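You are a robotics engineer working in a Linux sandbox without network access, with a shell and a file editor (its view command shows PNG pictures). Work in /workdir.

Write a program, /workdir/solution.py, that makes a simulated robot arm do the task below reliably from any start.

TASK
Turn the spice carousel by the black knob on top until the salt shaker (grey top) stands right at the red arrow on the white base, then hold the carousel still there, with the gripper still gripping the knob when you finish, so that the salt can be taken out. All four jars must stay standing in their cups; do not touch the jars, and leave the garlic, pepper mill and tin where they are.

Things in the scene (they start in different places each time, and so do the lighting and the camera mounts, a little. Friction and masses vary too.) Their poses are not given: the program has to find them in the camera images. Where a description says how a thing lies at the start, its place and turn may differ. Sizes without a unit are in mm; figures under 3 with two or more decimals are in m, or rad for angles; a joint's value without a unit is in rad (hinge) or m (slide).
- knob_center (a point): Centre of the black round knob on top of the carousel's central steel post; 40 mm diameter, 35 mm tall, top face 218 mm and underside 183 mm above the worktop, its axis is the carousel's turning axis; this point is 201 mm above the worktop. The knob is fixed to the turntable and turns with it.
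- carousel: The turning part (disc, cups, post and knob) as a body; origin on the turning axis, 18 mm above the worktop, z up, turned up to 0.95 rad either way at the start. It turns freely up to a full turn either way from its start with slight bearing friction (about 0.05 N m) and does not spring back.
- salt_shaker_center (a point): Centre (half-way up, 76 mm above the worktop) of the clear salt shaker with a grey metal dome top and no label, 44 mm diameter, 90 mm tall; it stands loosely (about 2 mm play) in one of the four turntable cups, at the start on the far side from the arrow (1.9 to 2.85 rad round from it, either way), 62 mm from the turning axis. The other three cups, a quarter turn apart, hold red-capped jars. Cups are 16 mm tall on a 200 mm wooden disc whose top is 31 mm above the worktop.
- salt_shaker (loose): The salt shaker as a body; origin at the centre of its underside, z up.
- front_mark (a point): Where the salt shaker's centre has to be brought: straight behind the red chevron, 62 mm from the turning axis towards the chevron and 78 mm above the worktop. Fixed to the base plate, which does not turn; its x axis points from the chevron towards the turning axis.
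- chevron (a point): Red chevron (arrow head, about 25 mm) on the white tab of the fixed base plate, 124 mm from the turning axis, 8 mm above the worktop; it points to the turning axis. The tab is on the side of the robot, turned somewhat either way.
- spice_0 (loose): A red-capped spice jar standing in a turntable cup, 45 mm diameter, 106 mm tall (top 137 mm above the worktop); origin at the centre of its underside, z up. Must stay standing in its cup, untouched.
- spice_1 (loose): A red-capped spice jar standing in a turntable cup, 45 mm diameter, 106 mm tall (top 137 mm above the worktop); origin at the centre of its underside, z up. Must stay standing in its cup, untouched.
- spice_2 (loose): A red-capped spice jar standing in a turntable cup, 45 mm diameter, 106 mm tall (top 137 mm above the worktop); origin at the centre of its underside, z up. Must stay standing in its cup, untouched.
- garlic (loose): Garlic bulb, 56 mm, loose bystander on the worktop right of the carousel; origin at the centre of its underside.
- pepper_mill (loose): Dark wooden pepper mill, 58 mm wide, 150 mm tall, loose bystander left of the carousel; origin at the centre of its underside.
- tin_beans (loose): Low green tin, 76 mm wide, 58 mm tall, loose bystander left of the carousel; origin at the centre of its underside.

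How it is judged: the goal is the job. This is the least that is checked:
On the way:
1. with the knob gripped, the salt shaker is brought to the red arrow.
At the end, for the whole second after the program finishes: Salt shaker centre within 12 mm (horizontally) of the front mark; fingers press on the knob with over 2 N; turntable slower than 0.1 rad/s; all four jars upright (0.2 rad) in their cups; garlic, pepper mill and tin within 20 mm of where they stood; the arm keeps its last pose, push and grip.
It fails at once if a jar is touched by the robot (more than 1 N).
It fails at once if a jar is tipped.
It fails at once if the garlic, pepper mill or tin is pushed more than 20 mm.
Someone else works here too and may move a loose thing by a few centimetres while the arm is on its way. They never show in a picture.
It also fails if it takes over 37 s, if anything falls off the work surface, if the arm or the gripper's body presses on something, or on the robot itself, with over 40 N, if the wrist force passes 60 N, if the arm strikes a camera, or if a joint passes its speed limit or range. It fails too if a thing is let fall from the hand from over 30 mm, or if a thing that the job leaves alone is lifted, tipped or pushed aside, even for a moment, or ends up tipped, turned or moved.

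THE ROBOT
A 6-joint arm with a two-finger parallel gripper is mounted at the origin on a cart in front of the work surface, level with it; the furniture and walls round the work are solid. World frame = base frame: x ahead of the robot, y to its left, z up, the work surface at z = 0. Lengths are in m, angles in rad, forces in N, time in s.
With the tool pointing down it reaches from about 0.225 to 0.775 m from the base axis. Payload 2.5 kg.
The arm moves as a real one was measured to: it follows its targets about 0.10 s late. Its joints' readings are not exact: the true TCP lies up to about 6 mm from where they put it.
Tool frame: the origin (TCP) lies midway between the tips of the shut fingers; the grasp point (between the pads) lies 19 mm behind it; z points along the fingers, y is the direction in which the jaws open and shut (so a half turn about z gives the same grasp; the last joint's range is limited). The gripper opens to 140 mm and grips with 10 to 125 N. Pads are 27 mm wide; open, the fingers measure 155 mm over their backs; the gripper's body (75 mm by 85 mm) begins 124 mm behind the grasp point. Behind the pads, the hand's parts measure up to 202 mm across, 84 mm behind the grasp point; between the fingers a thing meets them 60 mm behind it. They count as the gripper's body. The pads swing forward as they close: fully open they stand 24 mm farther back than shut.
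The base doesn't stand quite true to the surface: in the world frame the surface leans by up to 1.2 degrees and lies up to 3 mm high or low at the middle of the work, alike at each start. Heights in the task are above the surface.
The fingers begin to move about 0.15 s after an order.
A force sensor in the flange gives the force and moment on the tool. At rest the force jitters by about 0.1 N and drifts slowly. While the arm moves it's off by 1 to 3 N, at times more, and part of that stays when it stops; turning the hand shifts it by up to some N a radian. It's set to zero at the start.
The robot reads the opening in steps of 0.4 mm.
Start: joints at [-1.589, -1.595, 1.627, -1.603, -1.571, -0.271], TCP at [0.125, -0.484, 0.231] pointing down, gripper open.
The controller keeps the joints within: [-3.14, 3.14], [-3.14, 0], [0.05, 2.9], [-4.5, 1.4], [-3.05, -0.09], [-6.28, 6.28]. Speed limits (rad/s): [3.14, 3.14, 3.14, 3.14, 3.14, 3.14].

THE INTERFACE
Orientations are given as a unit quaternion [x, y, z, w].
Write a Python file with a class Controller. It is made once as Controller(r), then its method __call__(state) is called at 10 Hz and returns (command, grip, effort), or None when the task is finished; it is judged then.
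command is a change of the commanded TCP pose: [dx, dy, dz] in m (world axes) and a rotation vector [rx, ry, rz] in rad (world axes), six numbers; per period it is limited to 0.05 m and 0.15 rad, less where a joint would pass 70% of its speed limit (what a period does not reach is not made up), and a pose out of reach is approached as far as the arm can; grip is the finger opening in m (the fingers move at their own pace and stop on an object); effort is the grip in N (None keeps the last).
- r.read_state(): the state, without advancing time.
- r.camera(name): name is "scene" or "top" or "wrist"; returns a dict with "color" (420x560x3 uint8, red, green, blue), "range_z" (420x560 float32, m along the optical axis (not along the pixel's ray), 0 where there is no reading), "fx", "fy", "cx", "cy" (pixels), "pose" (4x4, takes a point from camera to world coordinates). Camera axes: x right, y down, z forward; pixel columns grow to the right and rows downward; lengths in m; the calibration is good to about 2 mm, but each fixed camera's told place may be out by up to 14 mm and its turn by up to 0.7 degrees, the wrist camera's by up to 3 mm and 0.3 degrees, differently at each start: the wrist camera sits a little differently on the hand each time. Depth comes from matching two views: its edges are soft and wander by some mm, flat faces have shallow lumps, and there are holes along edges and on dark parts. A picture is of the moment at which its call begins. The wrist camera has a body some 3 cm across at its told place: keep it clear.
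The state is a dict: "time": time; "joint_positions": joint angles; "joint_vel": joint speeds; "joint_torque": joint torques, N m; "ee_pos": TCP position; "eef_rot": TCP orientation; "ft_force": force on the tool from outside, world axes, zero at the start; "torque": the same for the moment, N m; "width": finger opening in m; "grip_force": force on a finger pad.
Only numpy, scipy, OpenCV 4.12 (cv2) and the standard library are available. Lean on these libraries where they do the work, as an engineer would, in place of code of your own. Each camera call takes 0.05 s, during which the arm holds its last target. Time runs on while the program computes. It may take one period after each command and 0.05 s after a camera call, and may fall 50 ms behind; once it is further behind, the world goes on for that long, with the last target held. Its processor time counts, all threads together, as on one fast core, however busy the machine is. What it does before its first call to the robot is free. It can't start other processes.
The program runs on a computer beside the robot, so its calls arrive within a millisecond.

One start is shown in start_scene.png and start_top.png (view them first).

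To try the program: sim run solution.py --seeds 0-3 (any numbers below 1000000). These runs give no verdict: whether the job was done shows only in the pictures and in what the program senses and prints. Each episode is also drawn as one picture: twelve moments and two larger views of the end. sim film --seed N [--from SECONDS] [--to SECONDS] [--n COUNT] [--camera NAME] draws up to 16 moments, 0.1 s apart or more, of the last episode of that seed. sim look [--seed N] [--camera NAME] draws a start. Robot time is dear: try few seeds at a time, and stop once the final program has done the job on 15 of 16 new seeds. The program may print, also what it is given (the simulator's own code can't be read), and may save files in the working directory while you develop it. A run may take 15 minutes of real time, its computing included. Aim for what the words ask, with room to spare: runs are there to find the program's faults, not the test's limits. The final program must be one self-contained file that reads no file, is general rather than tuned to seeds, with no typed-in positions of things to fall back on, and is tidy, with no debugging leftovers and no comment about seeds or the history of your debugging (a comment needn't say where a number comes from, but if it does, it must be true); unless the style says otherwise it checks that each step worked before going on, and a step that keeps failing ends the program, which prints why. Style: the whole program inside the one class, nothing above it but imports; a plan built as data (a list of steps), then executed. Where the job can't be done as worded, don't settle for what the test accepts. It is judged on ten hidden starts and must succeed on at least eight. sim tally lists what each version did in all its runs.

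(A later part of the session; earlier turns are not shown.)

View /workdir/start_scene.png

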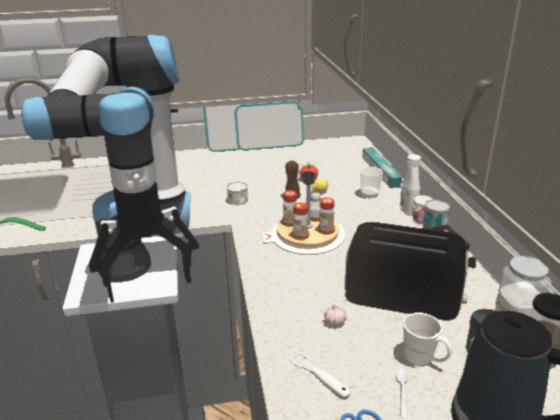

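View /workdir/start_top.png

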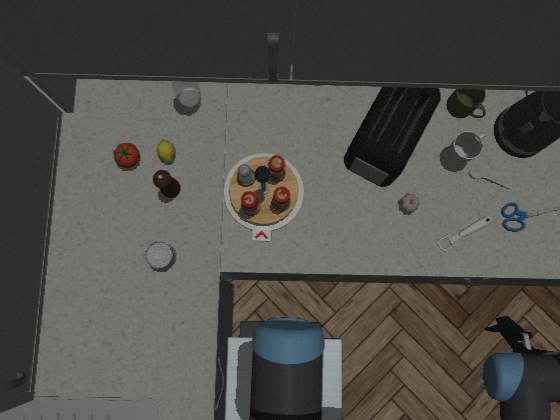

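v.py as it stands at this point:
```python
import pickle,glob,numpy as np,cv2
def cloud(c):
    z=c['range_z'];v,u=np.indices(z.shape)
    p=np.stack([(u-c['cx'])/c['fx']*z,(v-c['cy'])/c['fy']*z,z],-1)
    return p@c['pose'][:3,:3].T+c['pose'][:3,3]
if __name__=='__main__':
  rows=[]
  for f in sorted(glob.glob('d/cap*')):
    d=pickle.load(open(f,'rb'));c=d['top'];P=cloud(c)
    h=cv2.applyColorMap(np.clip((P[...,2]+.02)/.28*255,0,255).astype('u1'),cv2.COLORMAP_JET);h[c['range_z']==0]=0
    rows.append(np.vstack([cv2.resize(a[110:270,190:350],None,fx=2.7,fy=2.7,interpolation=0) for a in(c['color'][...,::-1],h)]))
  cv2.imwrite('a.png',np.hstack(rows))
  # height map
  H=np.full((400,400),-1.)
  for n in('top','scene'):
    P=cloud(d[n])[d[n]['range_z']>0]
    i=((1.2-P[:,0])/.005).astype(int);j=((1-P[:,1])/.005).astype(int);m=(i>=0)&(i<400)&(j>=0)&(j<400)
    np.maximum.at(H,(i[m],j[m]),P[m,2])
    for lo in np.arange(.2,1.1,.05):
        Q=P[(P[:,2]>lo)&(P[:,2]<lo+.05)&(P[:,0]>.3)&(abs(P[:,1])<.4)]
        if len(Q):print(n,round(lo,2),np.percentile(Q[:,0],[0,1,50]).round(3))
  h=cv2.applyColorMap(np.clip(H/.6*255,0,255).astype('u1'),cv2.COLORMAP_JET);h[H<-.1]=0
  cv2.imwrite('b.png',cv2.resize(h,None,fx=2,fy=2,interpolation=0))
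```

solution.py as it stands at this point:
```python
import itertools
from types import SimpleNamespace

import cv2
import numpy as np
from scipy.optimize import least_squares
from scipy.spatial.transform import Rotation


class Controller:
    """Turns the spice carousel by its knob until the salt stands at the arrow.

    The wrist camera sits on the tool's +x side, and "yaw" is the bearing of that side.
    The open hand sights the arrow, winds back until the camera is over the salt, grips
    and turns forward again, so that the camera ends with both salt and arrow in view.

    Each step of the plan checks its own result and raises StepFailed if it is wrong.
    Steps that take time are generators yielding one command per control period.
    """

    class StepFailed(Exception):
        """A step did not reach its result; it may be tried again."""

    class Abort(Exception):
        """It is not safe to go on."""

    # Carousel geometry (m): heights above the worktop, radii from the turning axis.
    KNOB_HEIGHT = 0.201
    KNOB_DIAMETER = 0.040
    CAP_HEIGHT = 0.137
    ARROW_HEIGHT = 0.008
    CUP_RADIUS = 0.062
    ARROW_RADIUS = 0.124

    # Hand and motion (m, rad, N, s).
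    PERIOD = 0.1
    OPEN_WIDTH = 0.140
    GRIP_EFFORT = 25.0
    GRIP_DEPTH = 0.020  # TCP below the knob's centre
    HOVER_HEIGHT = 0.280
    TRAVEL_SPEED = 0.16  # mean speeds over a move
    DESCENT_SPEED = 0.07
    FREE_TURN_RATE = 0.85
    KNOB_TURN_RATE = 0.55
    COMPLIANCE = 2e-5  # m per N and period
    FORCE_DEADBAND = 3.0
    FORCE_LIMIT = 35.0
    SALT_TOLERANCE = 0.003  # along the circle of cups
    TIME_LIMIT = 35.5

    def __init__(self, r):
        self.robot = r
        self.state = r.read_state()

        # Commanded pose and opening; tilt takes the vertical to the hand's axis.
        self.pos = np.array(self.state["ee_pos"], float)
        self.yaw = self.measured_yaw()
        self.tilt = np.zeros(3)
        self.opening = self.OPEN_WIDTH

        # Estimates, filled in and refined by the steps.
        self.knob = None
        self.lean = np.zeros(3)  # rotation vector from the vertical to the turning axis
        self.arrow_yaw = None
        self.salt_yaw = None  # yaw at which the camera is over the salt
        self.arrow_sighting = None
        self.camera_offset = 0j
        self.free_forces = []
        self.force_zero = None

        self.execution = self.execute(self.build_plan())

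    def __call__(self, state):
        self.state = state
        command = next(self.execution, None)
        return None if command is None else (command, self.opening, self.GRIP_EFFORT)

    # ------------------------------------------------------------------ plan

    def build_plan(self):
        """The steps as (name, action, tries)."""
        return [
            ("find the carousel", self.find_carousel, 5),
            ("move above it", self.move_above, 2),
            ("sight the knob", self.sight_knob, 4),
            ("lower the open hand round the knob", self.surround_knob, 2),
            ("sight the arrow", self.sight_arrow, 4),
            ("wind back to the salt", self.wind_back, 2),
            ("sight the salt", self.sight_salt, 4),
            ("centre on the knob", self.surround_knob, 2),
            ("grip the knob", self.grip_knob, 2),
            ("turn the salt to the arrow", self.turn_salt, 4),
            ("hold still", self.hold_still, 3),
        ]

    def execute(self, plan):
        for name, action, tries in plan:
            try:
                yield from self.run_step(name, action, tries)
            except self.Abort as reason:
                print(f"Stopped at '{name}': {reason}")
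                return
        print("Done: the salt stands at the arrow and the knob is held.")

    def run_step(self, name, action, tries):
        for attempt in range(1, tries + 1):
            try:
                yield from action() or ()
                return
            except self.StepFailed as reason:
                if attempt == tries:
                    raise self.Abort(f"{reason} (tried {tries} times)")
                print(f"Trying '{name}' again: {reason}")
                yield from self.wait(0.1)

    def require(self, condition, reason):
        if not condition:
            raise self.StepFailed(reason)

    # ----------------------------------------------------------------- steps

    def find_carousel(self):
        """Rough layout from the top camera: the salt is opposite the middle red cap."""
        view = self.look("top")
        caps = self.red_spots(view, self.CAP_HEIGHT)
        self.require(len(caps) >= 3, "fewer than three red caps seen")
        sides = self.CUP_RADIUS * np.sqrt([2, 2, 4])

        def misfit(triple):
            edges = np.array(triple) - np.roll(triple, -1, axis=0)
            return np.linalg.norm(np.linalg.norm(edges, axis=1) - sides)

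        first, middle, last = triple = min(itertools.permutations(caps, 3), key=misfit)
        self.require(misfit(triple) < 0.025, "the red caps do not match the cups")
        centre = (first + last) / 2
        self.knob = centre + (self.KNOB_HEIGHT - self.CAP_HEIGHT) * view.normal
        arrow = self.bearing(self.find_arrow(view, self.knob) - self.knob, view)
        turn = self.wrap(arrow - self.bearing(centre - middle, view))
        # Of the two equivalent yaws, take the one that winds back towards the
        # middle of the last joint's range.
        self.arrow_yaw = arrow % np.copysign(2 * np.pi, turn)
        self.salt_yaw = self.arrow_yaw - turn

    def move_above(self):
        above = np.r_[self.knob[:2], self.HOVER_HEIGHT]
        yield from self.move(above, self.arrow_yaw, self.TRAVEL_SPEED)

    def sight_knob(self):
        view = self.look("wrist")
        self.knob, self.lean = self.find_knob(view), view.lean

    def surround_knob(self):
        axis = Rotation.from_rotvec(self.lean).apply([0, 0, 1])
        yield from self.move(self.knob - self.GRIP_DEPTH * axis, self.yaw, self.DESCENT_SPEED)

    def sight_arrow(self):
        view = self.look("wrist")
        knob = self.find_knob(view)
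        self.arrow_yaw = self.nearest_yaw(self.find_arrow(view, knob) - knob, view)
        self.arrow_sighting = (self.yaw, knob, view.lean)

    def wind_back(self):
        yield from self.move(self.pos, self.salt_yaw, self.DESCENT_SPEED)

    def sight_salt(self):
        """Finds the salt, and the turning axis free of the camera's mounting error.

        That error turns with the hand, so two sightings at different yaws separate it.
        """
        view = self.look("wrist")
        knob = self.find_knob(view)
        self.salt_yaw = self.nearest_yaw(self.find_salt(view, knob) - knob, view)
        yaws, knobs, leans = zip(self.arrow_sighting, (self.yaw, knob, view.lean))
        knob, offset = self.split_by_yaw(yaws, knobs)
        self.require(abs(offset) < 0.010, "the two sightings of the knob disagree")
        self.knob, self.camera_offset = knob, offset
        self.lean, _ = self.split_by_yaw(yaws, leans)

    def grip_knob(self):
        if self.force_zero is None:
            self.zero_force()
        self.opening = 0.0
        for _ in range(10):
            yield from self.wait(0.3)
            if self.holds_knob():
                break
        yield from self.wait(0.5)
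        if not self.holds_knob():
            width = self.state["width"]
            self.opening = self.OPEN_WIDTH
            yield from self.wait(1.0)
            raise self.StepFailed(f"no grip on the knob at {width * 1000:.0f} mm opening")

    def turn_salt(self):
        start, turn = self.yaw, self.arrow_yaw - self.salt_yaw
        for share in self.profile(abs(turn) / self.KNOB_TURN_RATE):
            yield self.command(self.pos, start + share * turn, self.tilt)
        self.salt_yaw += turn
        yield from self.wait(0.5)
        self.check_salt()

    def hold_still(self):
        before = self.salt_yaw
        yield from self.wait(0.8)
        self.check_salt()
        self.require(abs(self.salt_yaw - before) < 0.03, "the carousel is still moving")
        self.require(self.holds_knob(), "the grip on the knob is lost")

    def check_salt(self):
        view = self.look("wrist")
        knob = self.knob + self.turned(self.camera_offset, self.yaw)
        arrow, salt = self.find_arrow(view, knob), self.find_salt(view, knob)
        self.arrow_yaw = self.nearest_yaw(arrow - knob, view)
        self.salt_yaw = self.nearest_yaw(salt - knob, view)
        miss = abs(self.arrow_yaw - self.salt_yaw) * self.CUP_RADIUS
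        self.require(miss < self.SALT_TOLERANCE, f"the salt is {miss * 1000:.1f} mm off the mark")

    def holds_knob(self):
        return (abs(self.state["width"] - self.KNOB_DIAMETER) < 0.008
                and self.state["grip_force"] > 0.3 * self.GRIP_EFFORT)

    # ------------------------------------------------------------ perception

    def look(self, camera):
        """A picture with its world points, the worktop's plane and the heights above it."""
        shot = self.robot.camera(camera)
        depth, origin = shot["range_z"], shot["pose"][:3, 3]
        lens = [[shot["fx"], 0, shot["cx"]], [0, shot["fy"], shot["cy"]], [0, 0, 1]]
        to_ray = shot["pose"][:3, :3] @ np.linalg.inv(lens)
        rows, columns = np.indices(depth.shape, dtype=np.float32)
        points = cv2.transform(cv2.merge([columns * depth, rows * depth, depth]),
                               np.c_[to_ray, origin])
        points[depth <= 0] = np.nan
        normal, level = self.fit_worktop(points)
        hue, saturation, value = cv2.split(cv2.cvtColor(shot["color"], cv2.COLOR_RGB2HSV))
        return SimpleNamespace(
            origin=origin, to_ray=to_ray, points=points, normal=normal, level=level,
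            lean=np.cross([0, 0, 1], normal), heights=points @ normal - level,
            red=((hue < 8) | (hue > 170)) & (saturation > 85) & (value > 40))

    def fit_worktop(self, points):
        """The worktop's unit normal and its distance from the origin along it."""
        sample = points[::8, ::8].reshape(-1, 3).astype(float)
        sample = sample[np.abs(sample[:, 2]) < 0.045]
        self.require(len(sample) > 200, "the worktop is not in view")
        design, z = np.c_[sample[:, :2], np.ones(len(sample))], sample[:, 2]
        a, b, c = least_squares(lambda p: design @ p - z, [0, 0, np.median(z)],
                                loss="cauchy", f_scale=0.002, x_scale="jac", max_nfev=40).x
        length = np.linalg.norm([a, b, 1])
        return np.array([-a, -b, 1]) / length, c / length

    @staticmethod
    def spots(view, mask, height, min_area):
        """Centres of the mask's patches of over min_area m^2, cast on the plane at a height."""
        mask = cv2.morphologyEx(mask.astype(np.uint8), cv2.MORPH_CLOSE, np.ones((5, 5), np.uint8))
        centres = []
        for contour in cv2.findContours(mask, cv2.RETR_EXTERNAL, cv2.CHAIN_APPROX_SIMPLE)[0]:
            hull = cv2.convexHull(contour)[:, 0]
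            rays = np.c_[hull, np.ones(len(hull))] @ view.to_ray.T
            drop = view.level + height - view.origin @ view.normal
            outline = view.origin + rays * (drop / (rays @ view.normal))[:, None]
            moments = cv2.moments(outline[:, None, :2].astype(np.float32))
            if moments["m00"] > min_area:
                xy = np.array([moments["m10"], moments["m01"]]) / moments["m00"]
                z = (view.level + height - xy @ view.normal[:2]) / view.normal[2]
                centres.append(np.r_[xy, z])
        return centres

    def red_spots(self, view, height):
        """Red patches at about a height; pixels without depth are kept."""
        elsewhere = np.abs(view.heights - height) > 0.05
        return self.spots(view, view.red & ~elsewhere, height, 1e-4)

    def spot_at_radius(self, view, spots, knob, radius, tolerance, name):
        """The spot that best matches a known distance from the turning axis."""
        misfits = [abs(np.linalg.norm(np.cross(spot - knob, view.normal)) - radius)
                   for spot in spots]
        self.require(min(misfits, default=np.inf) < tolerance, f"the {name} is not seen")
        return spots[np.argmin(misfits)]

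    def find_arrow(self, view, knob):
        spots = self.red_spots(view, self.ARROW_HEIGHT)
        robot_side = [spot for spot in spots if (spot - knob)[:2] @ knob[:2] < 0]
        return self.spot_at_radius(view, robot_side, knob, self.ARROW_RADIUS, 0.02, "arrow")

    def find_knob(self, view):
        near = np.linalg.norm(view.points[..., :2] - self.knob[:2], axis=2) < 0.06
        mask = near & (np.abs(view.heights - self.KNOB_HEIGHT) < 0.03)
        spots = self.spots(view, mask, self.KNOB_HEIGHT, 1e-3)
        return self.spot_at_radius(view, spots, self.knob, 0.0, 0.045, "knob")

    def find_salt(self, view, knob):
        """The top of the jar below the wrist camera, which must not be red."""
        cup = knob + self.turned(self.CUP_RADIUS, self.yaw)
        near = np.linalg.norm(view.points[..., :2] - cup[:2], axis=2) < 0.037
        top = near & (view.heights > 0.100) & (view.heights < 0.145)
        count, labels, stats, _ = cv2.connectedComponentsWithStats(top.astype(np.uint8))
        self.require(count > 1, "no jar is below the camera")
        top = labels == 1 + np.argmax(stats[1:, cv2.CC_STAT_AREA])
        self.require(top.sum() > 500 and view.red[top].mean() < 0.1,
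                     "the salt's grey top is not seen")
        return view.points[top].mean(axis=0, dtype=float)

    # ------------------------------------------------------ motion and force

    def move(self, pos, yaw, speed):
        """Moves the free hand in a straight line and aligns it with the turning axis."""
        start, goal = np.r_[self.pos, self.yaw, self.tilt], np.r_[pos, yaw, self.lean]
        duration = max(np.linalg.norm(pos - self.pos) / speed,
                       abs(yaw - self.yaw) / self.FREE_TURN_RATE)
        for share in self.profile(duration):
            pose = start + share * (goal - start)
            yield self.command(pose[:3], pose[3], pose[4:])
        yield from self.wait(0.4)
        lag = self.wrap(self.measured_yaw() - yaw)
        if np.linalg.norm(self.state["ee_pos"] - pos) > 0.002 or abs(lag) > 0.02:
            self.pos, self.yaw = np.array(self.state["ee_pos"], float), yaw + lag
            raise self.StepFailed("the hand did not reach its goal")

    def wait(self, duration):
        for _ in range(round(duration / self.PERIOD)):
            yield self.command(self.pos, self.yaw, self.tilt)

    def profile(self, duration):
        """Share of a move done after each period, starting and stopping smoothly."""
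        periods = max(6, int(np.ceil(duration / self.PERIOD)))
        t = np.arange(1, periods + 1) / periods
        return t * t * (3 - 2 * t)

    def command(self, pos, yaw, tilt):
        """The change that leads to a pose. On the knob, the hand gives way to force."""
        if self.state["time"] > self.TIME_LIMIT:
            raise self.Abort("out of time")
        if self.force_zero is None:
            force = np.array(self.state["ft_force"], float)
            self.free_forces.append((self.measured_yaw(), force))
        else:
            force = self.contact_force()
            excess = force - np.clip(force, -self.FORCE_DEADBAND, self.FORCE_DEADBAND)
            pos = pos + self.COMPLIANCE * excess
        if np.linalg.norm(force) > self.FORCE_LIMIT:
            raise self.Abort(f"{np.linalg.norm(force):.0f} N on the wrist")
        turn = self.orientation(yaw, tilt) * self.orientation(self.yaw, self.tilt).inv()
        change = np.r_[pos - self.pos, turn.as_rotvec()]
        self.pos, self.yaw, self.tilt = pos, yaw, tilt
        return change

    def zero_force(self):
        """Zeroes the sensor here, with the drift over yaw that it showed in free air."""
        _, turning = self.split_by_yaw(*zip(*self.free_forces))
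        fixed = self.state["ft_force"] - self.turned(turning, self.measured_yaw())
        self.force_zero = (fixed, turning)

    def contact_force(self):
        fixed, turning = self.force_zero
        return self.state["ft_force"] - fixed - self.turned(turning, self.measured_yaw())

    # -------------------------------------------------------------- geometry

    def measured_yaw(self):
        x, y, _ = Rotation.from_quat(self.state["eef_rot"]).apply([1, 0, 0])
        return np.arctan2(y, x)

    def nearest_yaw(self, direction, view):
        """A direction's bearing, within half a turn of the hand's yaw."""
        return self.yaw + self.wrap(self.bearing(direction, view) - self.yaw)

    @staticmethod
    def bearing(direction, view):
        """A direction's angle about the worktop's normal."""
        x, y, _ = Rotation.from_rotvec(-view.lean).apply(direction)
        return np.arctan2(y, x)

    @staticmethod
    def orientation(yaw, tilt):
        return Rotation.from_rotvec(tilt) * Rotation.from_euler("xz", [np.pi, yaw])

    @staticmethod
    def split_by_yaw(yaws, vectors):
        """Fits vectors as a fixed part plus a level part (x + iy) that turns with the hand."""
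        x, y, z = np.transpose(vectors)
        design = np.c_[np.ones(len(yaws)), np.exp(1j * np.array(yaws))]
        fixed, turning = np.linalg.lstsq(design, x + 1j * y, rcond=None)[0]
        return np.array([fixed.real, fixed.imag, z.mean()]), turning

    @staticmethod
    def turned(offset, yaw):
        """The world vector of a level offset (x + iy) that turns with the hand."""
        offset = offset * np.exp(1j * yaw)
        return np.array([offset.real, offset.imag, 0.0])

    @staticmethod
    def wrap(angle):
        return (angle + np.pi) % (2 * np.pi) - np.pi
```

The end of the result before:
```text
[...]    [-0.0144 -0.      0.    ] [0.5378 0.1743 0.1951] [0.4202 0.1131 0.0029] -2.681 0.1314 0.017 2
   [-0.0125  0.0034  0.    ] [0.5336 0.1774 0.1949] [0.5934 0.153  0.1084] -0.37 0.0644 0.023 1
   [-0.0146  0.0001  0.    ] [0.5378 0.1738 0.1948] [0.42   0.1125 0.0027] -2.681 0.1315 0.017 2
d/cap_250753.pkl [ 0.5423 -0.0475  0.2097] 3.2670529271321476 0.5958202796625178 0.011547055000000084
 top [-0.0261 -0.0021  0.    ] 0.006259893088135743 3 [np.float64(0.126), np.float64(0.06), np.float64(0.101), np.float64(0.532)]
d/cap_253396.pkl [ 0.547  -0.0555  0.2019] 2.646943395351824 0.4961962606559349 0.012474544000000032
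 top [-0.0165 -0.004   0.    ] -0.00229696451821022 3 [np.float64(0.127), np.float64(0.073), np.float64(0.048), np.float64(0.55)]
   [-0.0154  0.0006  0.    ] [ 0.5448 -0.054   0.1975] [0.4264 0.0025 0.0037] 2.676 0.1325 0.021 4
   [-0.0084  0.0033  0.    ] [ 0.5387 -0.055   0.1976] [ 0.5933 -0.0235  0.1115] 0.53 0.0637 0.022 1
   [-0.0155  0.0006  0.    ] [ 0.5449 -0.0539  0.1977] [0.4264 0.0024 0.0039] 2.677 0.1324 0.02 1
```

```bash
cd /workdir; python3 - <<'E'
s=open('solution.py').read()
s=s.replace('''    def red_spots(self, view, height):
        """Red patches at about a height; pixels without depth are kept."""
        elsewhere = np.abs(view.heights - height) > 0.05
        return self.spots(view, view.red & ~elsewhere, height, 1e-4)

''','')
s=s.replace('''    def find_arrow(self, view, knob):
        spots = self.red_spots(view, self.ARROW_HEIGHT)
''','''    def find_caps(self, view):
        """Red patches at the caps' height, including their rims, which may lack depth."""
        elsewhere = np.abs(view.heights - self.CAP_HEIGHT) > 0.05
        return self.spots(view, view.red & ~elsewhere, self.CAP_HEIGHT, 3e-4)

    def find_arrow(self, view, knob):
        mask = view.red & (np.abs(view.heights - self.ARROW_HEIGHT) < 0.02)
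        spots = self.spots(view, mask, self.ARROW_HEIGHT, 1e-4)
''')
s=s.replace("self.red_spots(view, self.CAP_HEIGHT)","self.find_caps(view)")
open('solution.py','w').write(s)
E
cat > dbg_tail.py <<'E'

_B=Controller
class Controller(_B):
    def run_step(s,name,a,t):
        np.set_printoptions(precision=4,suppress=True,linewidth=200)
        s.F=[]
        try: yield from _B.run_step(s,name,a,t)
        finally:
            print(round(s.state['time'],1),name,s.knob,s.lean[:2],'miss',round((s.arrow_yaw-s.salt_yaw)*62,1),np.round(s.camera_offset,4),s.state['width'],round(s.state['grip_force'],1))
            for f in s.F[::4]: print('     ',f.round(1))
    def command(s,*a):
        if s.force_zero is not None: s.F.append(np.r_[s.contact_force(),(s.pos-s.knob)*1e3,s.state['width']*1e3,s.state['grip_force']])
        return _B.command(s,*a)
    def hold_still(s):
        yield from _B.hold_still(s)
        import pickle
        pickle.dump(dict(st=s.state,**{n:s.robot.camera(n) for n in('wrist','scene')}),open('d/e_%d.pkl'%(s.knob[0]*1e6),'wb'))
E
cat solution.py dbg_tail.py > dbg.py; sim run dbg.py --seeds 0-1
```

```text
seed 0: ran (19.0 s)
  peaks (forces smoothed over 0.04 s; joint_speed as a share of its limit): {'wrist_N': 4.5, 'joint_speed': 0.39}
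  printed:
    0.0 find the carousel [ 0.5476 -0.0556  0.2017] [0. 0.] miss 133.5 0j 0.13986 0.0
    5.2 move above it [ 0.5476 -0.0556  0.2017] [0. 0.] miss 133.5 0j 0.13986 0.0
    5.2 sight the knob [ 0.544  -0.0539  0.1975] [-0.0154  0.0007] miss 133.5 0j 0.13986 0.0
    7.1 lower the open hand round the knob [ 0.544  -0.0539  0.1975] [-0.0154  0.0007] miss 133.5 0j 0.13986 0.0
    7.1 sight the arrow [ 0.544  -0.0539  0.1975] [-0.0154  0.0007] miss 134.9 0j 0.13986 0.0
    10.2 wind back to the salt [ 0.544  -0.0539  0.1975] [-0.0154  0.0007] miss 134.9 0j 0.13986 0.0
    10.2 sight the salt [ 0.5416 -0.0532  0.1977] [-0.0112  0.0007] miss 132.3 (-0.0033-0.0006j) 0.13986 0.0
    11.2 centre on the knob [ 0.5416 -0.0532  0.1977] [-0.0112  0.0007] miss 132.3 (-0.0033-0.0006j) 0.13986 0.0
    12.3 grip the knob [ 0.5416 -0.0532  0.1977] [-0.0112  0.0007] miss 132.3 (-0.0033-0.0006j) 0.0378 26.0
          [  0.    0.    0.   -0.   -0.2 -20.  139.9   0. ]
          [ -0.2  -0.1  -0.3  -0.   -0.2 -20.   80.1   0. ]
          [ -1.5   1.1   2.7  -0.   -0.2 -20.   37.8  26. ]
    16.7 turn the salt to the arrow [ 0.5416 -0.0532  0.1977] [-0.0112  0.0007] miss 0.4 (-0.0033-0.0006j) 0.0378 25.9
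          [ -1.6   1.1   2.5  -0.   -0.2 -20.   37.8  26. ]
          [ -1.7   0.6   2.6  -0.   -0.2 -20.   37.8  26. ]
          [ -1.3   1.1   2.2  -0.   -0.2 -20.   37.8  26. ]
          [ -1.4   0.6   2.3  -0.   -0.2 -20.   37.8  26. ]
          [ -1.3  -0.2   2.3  -0.   -0.2 -20.   37.8  26. ]
          [  0.1   0.3   1.9  -0.   -0.2 -20.   37.8  25.9]
          [  0.8  -0.    1.1  -0.   -0.2 -20.   37.8  25.9]
          [  1.1   0.8   1.6  -0.   -0.2 -20.   37.8  25.9]
          [  1.8  -0.    1.2  -0.   -0.2 -20.   37.8  25.9]
          [  2.    0.6   0.7  -0.   -0.2 -20.   37.8  25.9]
          [  2.    0.4   0.8  -0.   -0.2 -20.   37.8  25.9]
    17.6 hold still [ 0.5416 -0.0532  0.1977] [-0.0112  0.0007] miss 0.4 (-0.0033-0.0006j) 0.0378 25.9
          [  1.9   0.5   0.9  -0.   -0.2 -20.   37.8  25.9]
          [  1.6   0.3   0.8  -0.   -0.2 -20.   37.8  25.9]
    Done: the salt stands at the arrow and the knob is held.
seed 1: ran (19.7 s)
  peaks (forces smoothed over 0.04 s; joint_speed as a share of its limit): {'wrist_N': 3.48, 'joint_speed': 0.4}
  printed:
    0.0 find the carousel [0.5252 0.1871 0.1892] [0. 0.] miss -140.8 0j 0.13986 0.0
    5.3 move above it [0.5252 0.1871 0.1892] [0. 0.] miss -140.8 0j 0.13986 0.0
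    5.3 sight the knob [0.5377 0.1744 0.1951] [-0.0146 -0.0003] miss -140.8 0j 0.13986 0.0
    7.4 lower the open hand round the knob [0.5377 0.1744 0.1951] [-0.0146 -0.0003] miss -140.8 0j 0.13986 0.0
    7.4 sight the arrow [0.5377 0.1744 0.1951] [-0.0146 -0.0003] miss -139.0 0j 0.13986 0.0
    10.6 wind back to the salt [0.5377 0.1744 0.1951] [-0.0146 -0.0003] miss -139.0 0j 0.13986 0.0
    10.6 sight the salt [0.5346 0.1745 0.1949] [-0.014   0.0025] miss -141.9 (-0.0025+0.0018j) 0.13986 0.0
    11.6 centre on the knob [0.5346 0.1745 0.1949] [-0.014   0.0025] miss -141.9 (-0.0025+0.0018j) 0.13986 0.0
    12.7 grip the knob [0.5346 0.1745 0.1949] [-0.014   0.0025] miss -141.9 (-0.0025+0.0018j) 0.0378 26.6
          [  0.    0.    0.   -0.   -0.3 -20.  139.9   0. ]
          [  0.1  -0.5  -0.5  -0.   -0.3 -20.   80.1   0. ]
          [ -0.2   0.9   1.7  -0.   -0.3 -20.   37.8  26.6]
    17.4 turn the salt to the arrow [0.5346 0.1745 0.1949] [-0.014   0.0025] miss -0.1 (-0.0025+0.0018j) 0.0378 26.6
          [ -0.2   1.    1.8  -0.   -0.3 -20.   37.8  26.6]
          [ -0.3   1.2   1.8  -0.   -0.3 -20.   37.8  26.6]
          [ -0.4   1.3   1.9  -0.   -0.3 -20.   37.8  26.6]
          [  0.1   1.3   1.6  -0.   -0.3 -20.   37.8  26.6]
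          [  0.2   1.2   1.5  -0.   -0.3 -20.   37.8  26.6]
          [  1.    1.4   1.3  -0.   -0.3 -20.   37.8  26.6]
          [  0.4   0.6   1.7  -0.   -0.3 -20.   37.8  26.6]
          [  1.4   1.5   0.9  -0.   -0.3 -20.   37.8  26.6]
          [  1.2   1.5   0.3  -0.   -0.3 -20.   37.8  26.6]
          [  1.3   2.    1.   -0.   -0.3 -20.   37.8  26.6]
          [  1.1   1.3   1.1  -0.   -0.3 -20.   37.8  26.6]
          [  1.2   1.4   1.   -0.   -0.3 -20.   37.8  26.6]
    18.2 hold still [0.5346 0.1745 0.1949] [-0.014   0.0025] miss -0.0 (-0.0025+0.0018j) 0.0378 26.6
          [  1.2   1.3   1.2  -0.   -0.3 -20.   37.8  26.6]
          [  1.4   1.4   1.1  -0.   -0.3 -20.   37.8  26.6]
    Done: the salt stands at the arrow and the knob is held.
seed 0 drawn, picture: /workdir/pics/film_9_0.png
seed 1 drawn, picture: /workdir/pics/film_9_1.png
2 run
```

View /workdir/pics/film_9_0.png

```bash
cd /workdir; python3 - <<'E'
from v import *
rows=[]
for f in sorted(glob.glob('d/e_*')):
    d=pickle.load(open(f,'rb'));rows.append(np.hstack([d['wrist']['color'],cv2.resize(d['scene']['color'][100:310,180:460],None,fx=2,fy=2)])[...,::-1])
cv2.imwrite('a.png',np.vstack(rows))
E
```

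View /workdir/a.png

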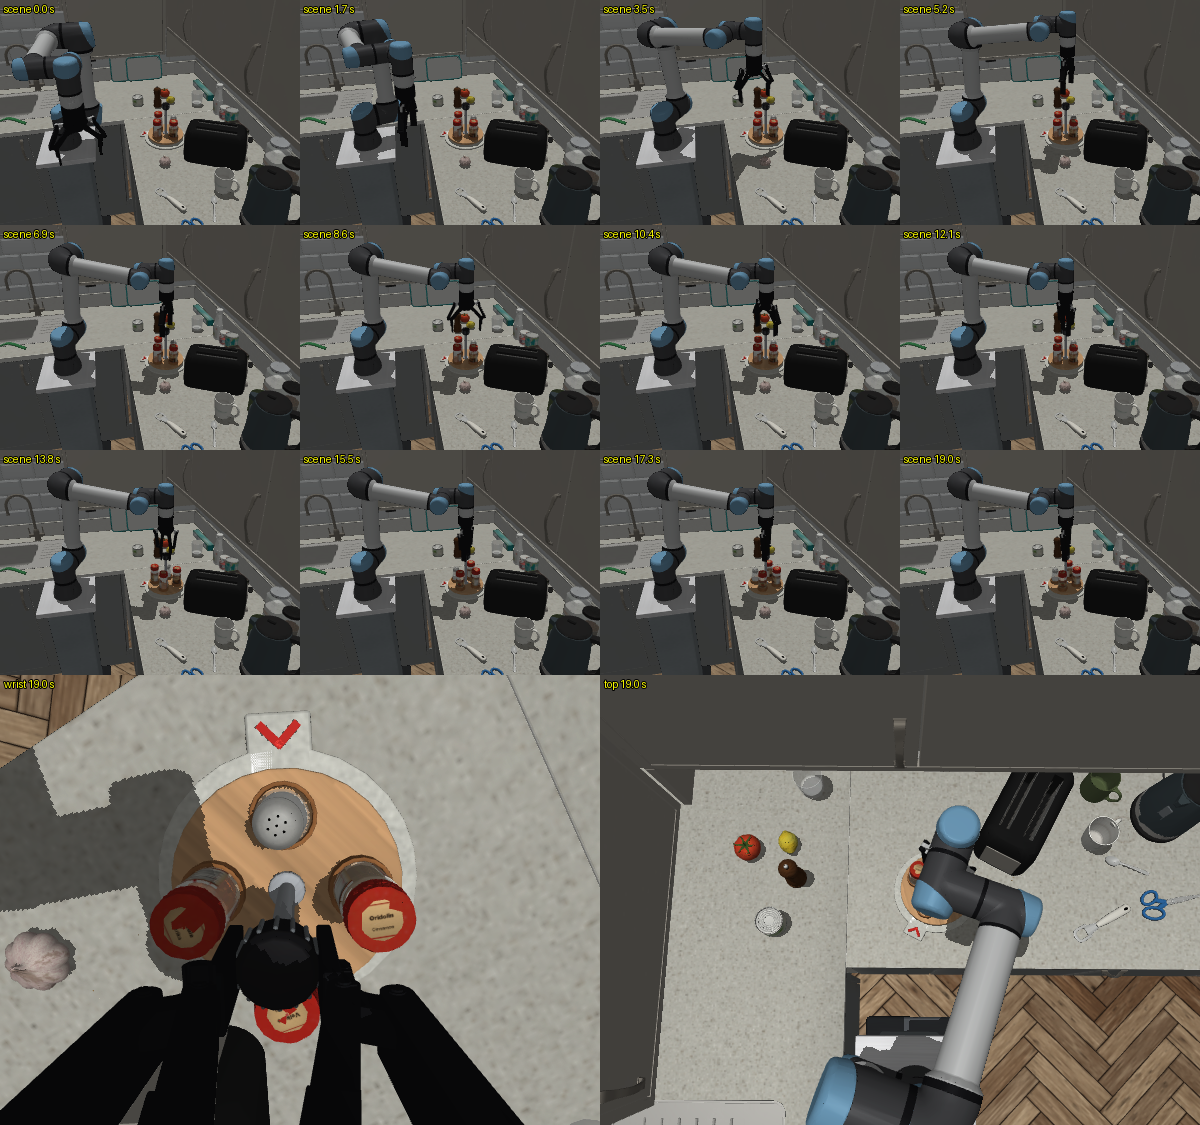

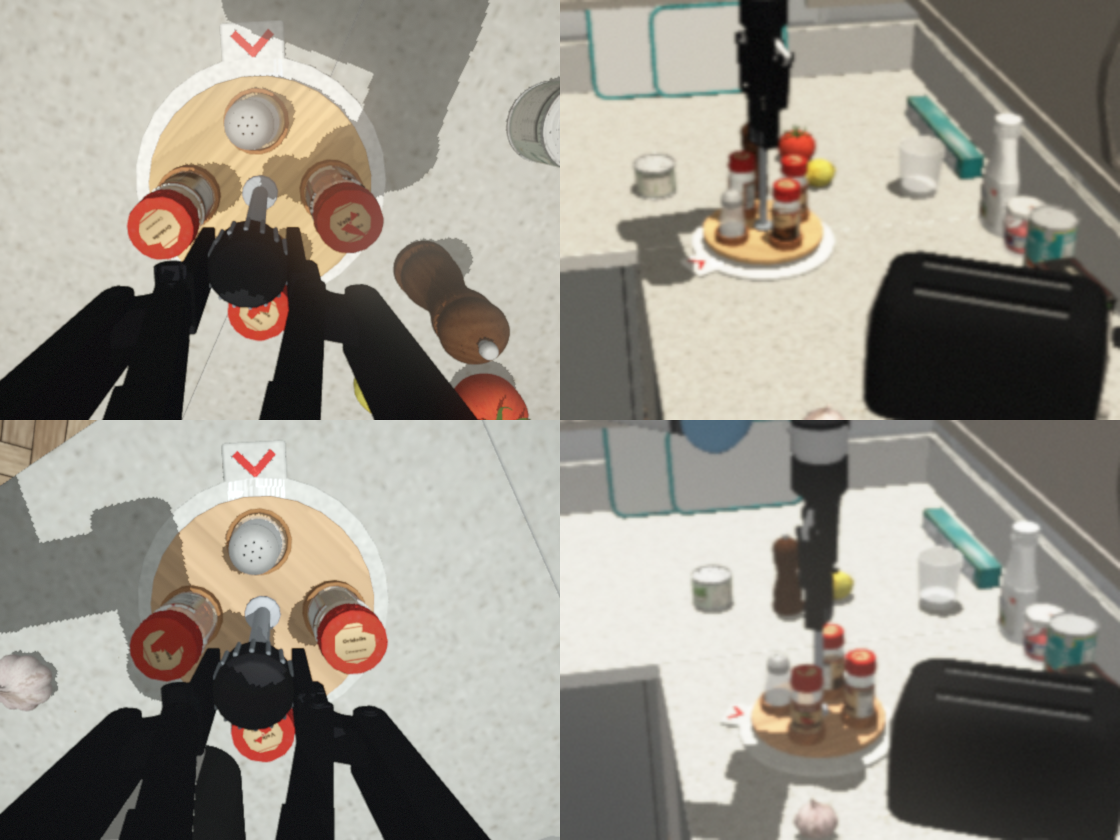

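```bash
cd /workdir; python3 - <<'E'
s=open('solution.py').read()
s=s.replace('''        print("Done: the salt stands at the arrow and the knob is held.")
''','''        print(f"Done: the salt is {self.salt_miss() * 1000:.1f} mm from the arrow's line, "
              f"the knob is held with {self.state['grip_force']:.0f} N.")
''')
s=s.replace('''    SALT_TOLERANCE = 0.003  # along the circle of cups
''','''    TURN_TOLERANCE = 0.0025
    HOLD_TOLERANCE = 0.004
''')
s=s.replace('''(0.5)
        self.check_salt()''','''(0.5)
        self.check_salt(self.TURN_TOLERANCE)''').replace("self.check_salt()","self.check_salt(self.HOLD_TOLERANCE)").replace("def check_salt(self)","def check_salt(self, tolerance)")
s=s.replace('''        miss = abs(self.arrow_yaw - self.salt_yaw) * self.CUP_RADIUS
        self.require(miss < self.SALT_TOLERANCE, f"the salt is {miss * 1000:.1f} mm off the mark")
''','''        miss = self.salt_miss()
        self.require(miss < tolerance, f"the salt is {miss * 1000:.1f} mm off the mark")

    def salt_miss(self):
        """How far the salt was last seen from the mark, along the circle of cups."""
        return abs(self.arrow_yaw - self.salt_yaw) * self.CUP_RADIUS
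''')
open('solution.py','w').write(s)
E
sim run solution.py --seeds 100-105
```

```text
seed 100: ran (19.8 s)
  peaks (forces smoothed over 0.04 s; joint_speed as a share of its limit): {'wrist_N': 3.21, 'joint_speed': 0.49}
  printed:
    Done: the salt is 0.5 mm from the arrow's line, the knob is held with 27 N.
seed 101: ran (18.9 s)
  peaks (forces smoothed over 0.04 s; joint_speed as a share of its limit): {'wrist_N': 4.01, 'joint_speed': 0.39}
  printed:
    Done: the salt is 0.3 mm from the arrow's line, the knob is held with 26 N.
seed 102: ran (18.9 s)
  peaks (forces smoothed over 0.04 s; joint_speed as a share of its limit): {'wrist_N': 3.03, 'joint_speed': 0.47}
  printed:
    Done: the salt is 0.1 mm from the arrow's line, the knob is held with 27 N.
seed 103: ran (19.1 s)
  peaks (forces smoothed over 0.04 s; joint_speed as a share of its limit): {'wrist_N': 3.79, 'joint_speed': 0.39}
  printed:
    Done: the salt is 0.0 mm from the arrow's line, the knob is held with 26 N.
seed 104: ran (20.1 s)
  peaks (forces smoothed over 0.04 s; joint_speed as a share of its limit): {'wrist_N': 4.52, 'joint_speed': 0.39}
  printed:
    Done: the salt is 0.3 mm from the arrow's line, the knob is held with 26 N.
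seed 105: ran (20.2 s)
  peaks (forces smoothed over 0.04 s; joint_speed as a share of its limit): {'wrist_N': 4.46, 'joint_speed': 0.39}
  printed:
    Done: the salt is 0.3 mm from the arrow's line, the knob is held with 26 N.
seed 100 drawn, picture: /workdir/pics/film_15_100.png
seed 101 drawn, picture: /workdir/pics/film_15_101.png
seed 102 drawn, picture: /workdir/pics/film_15_102.png
seed 103 drawn, picture: /workdir/pics/film_15_103.png
seed 104 drawn, picture: /workdir/pics/film_15_104.png
seed 105 drawn, picture: /workdir/pics/film_15_105.png
6 run
```

```bash
cd /workdir; sim tally; ls pics
```

```text
version 1, cap.py: 4 runs, on seeds 0-3; peak wrist force 0 N, highest fall 0 mm, largest shift of a thing to be left alone 0 mm
version 2, cap2.py: 3 runs, on seeds 0-2; peak wrist force 0 N, highest fall 0 mm, largest shift of a thing to be left alone 0 mm
version 3, dbg.py: 2 runs, on seeds 0-1; peak wrist force 4 N, highest fall 0 mm, largest shift of a thing to be left alone 0 mm
version 4, solution.py as it stands: 6 runs, on seeds 100-105; peak wrist force 4 N, highest fall 0 mm, largest shift of a thing to be left alone 0 mm
film_15_100.png
film_15_101.png
film_15_102.png
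film_15_103.png
film_15_104.png
film_15_105.png
film_7_0.png
film_7_1.png
film_7_2.png
film_9_0.png
film_9_1.png
```

```bash
cd /workdir; sim run solution.py --seeds 106-110
```

```text
seed 106: ran (21.0 s)
  peaks (forces smoothed over 0.04 s; joint_speed as a share of its limit): {'wrist_N': 4.68, 'joint_speed': 0.39}
  printed:
    Done: the salt is 0.6 mm from the arrow's line, the knob is held with 26 N.
seed 107: ran (20.2 s)
  peaks (forces smoothed over 0.04 s; joint_speed as a share of its limit): {'wrist_N': 3.73, 'joint_speed': 0.4}
  printed:
    Done: the salt is 0.5 mm from the arrow's line, the knob is held with 26 N.
seed 108: ran (19.1 s)
  peaks (forces smoothed over 0.04 s; joint_speed as a share of its limit): {'wrist_N': 3.62, 'joint_speed': 0.39}
  printed:
    Done: the salt is 0.1 mm from the arrow's line, the knob is held with 27 N.
seed 109: ran (20.0 s)
  peaks (forces smoothed over 0.04 s; joint_speed as a share of its limit): {'wrist_N': 4.09, 'joint_speed': 0.39}
  printed:
    Done: the salt is 0.8 mm from the arrow's line, the knob is held with 26 N.
seed 110: ran (19.6 s)
  peaks (forces smoothed over 0.04 s; joint_speed as a share of its limit): {'wrist_N': 5.09, 'joint_speed': 0.4}
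  printed:
    Done: the salt is 0.5 mm from the arrow's line, the knob is held with 27 N.
seed 106 drawn, picture: /workdir/pics/film_20_106.png
seed 107 drawn, picture: /workdir/pics/film_20_107.png
seed 108 drawn, picture: /workdir/pics/film_20_108.png
seed 109 drawn, picture: /workdir/pics/film_20_109.png
seed 110 drawn, picture: /workdir/pics/film_20_110.png
5 run
```

```bash
cd /workdir; sim run solution.py --seeds 111-115; sim tally; python3 - <<'E'
import glob,cv2,numpy as np
T=[]
for s in range(100,116):
    a=cv2.imread(glob.glob(f'pics/film_*_{s}.png')[0])[675:,:600]
    a=cv2.resize(a,(480,360));cv2.putText(a,str(s),(400,30),0,1,(255,0,0),2);T.append(a)
cv2.imwrite('a.png',np.vstack([np.hstack(T[i:i+4]) for i in range(0,16,4)]))
E
```

View /workdir/a.png

```text
seed 111: ran (19.9 s)
  peaks (forces smoothed over 0.04 s; joint_speed as a share of its limit): {'wrist_N': 3.75, 'joint_speed': 0.4}
  printed:
    Done: the salt is 0.1 mm from the arrow's line, the knob is held with 26 N.
seed 112: ran (20.2 s)
  peaks (forces smoothed over 0.04 s; joint_speed as a share of its limit): {'wrist_N': 3.99, 'joint_speed': 0.39}
  printed:
    Done: the salt is 0.4 mm from the arrow's line, the knob is held with 26 N.
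seed 113: ran (21.3 s)
  peaks (forces smoothed over 0.04 s; joint_speed as a share of its limit): {'wrist_N': 4.08, 'joint_speed': 0.39}
  printed:
    Done: the salt is 0.1 mm from the arrow's line, the knob is held with 26 N.
seed 114: ran (20.4 s)
  peaks (forces smoothed over 0.04 s; joint_speed as a share of its limit): {'wrist_N': 4.17, 'joint_speed': 0.4}
  printed:
    Done: the salt is 0.3 mm from the arrow's line, the knob is held with 26 N.
seed 115: ran (18.5 s)
  peaks (forces smoothed over 0.04 s; joint_speed as a share of its limit): {'wrist_N': 3.75, 'joint_speed': 0.4}
  printed:
    Done: the salt is 0.2 mm from the arrow's line, the knob is held with 26 N.
seed 111 drawn, picture: /workdir/pics/film_25_111.png
seed 112 drawn, picture: /workdir/pics/film_25_112.png
seed 113 drawn, picture: /workdir/pics/film_25_113.png
seed 114 drawn, picture: /workdir/pics/film_25_114.png
seed 115 drawn, picture: /workdir/pics/film_25_115.png
5 run
version 1, cap.py: 4 runs, on seeds 0-3; peak wrist force 0 N, highest fall 0 mm, largest shift of a thing to be left alone 0 mm
version 2, cap2.py: 3 runs, on seeds 0-2; peak wrist force 0 N, highest fall 0 mm, largest shift of a thing to be left alone 0 mm
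version 3, dbg.py: 2 runs, on seeds 0-1; peak wrist force 4 N, highest fall 0 mm, largest shift of a thing to be left alone 0 mm
version 4, solution.py as it stands: 16 runs, on seeds 100-115; peak wrist force 5 N, highest fall 0 mm, largest shift of a thing to be left alone 0 mm
```

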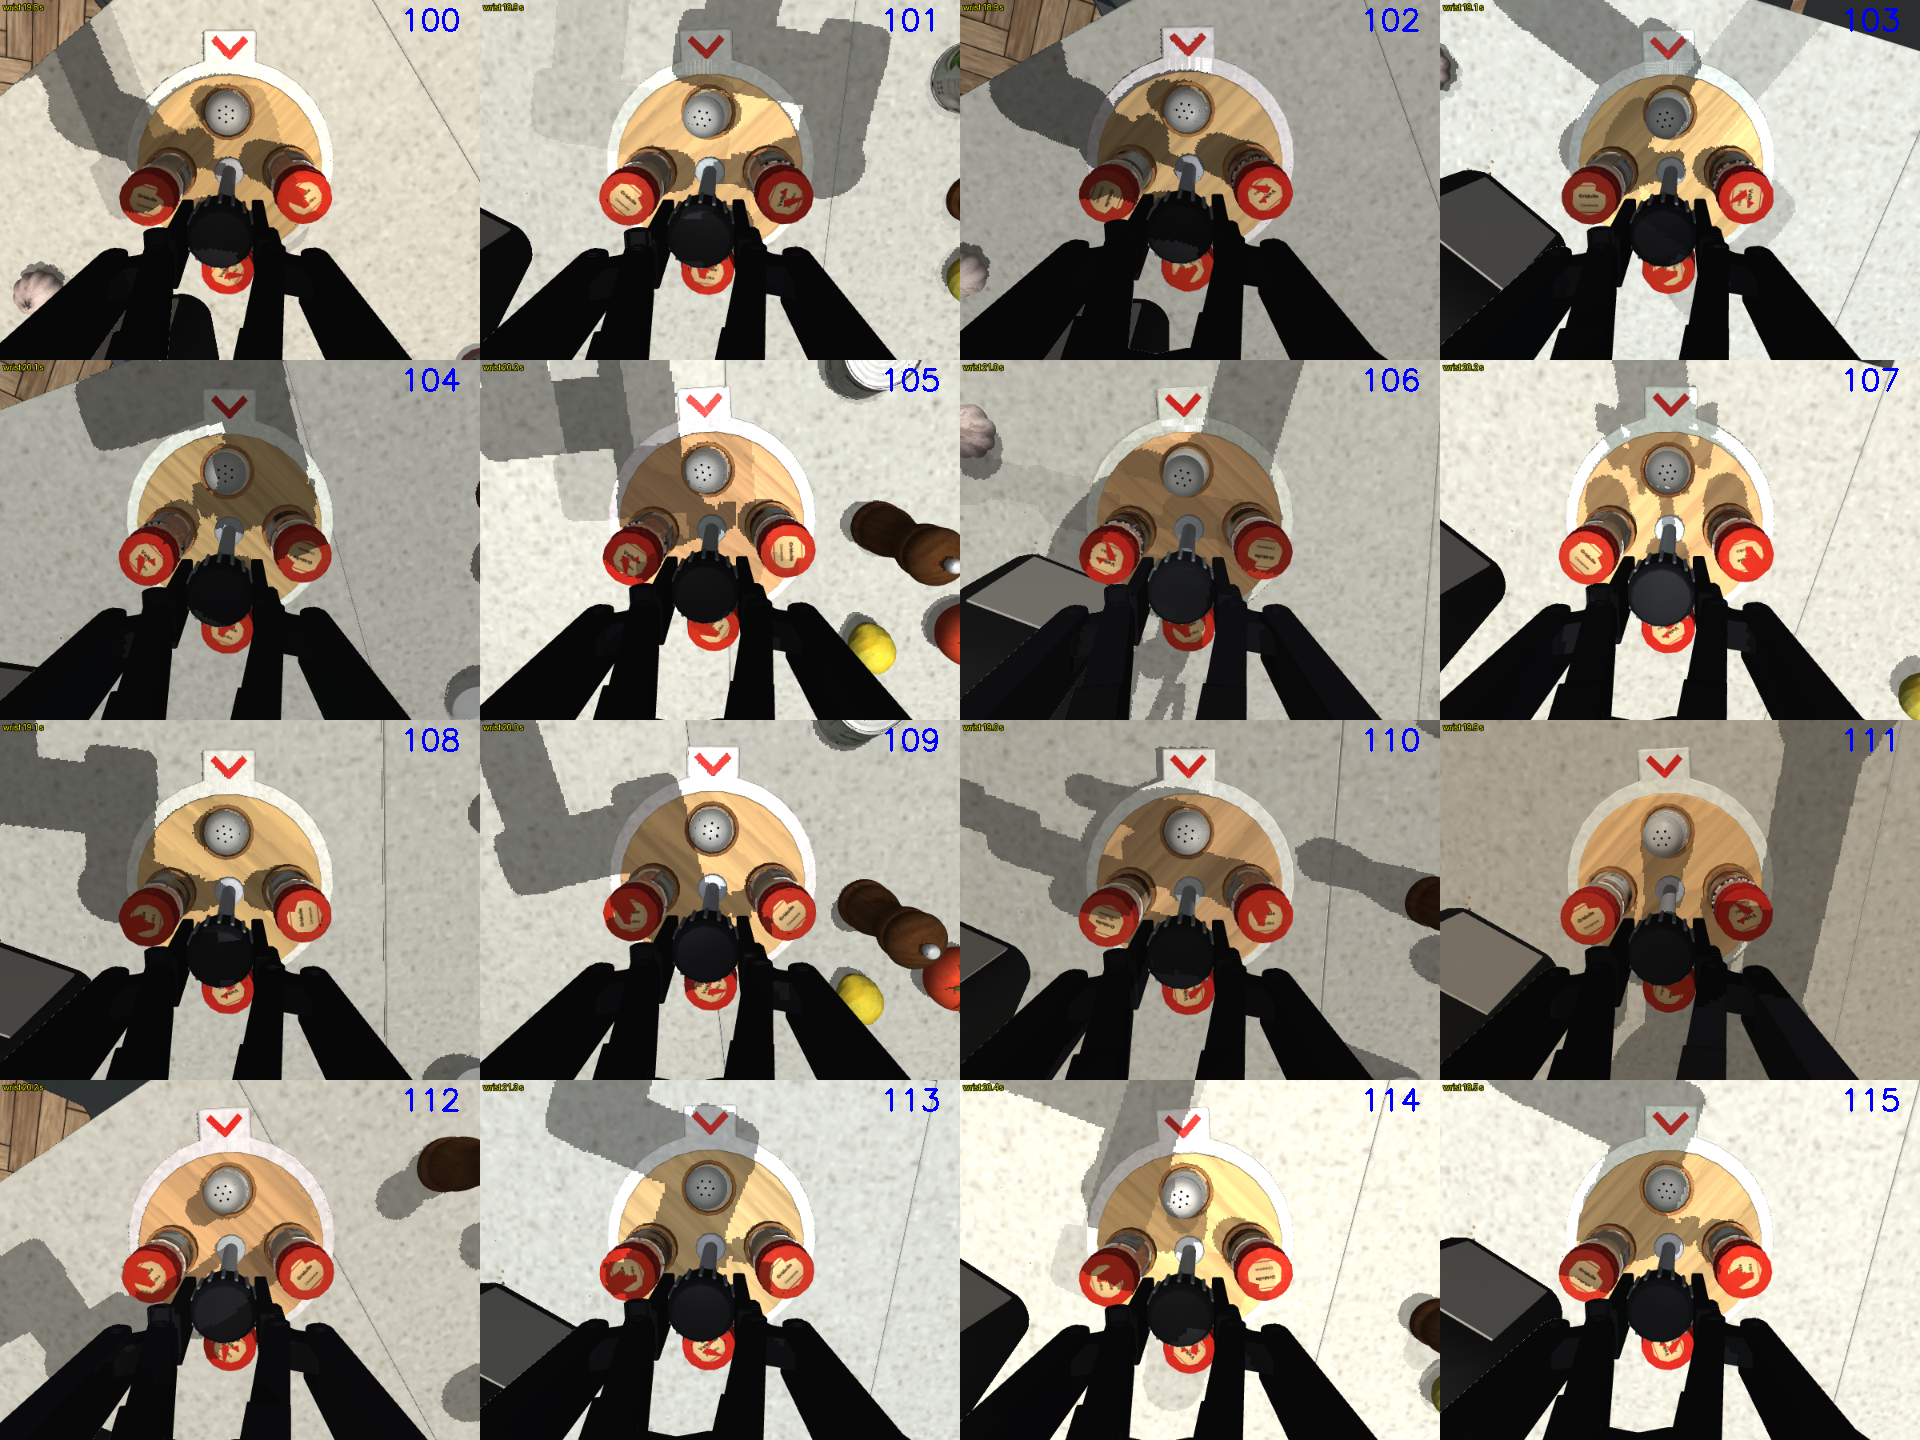

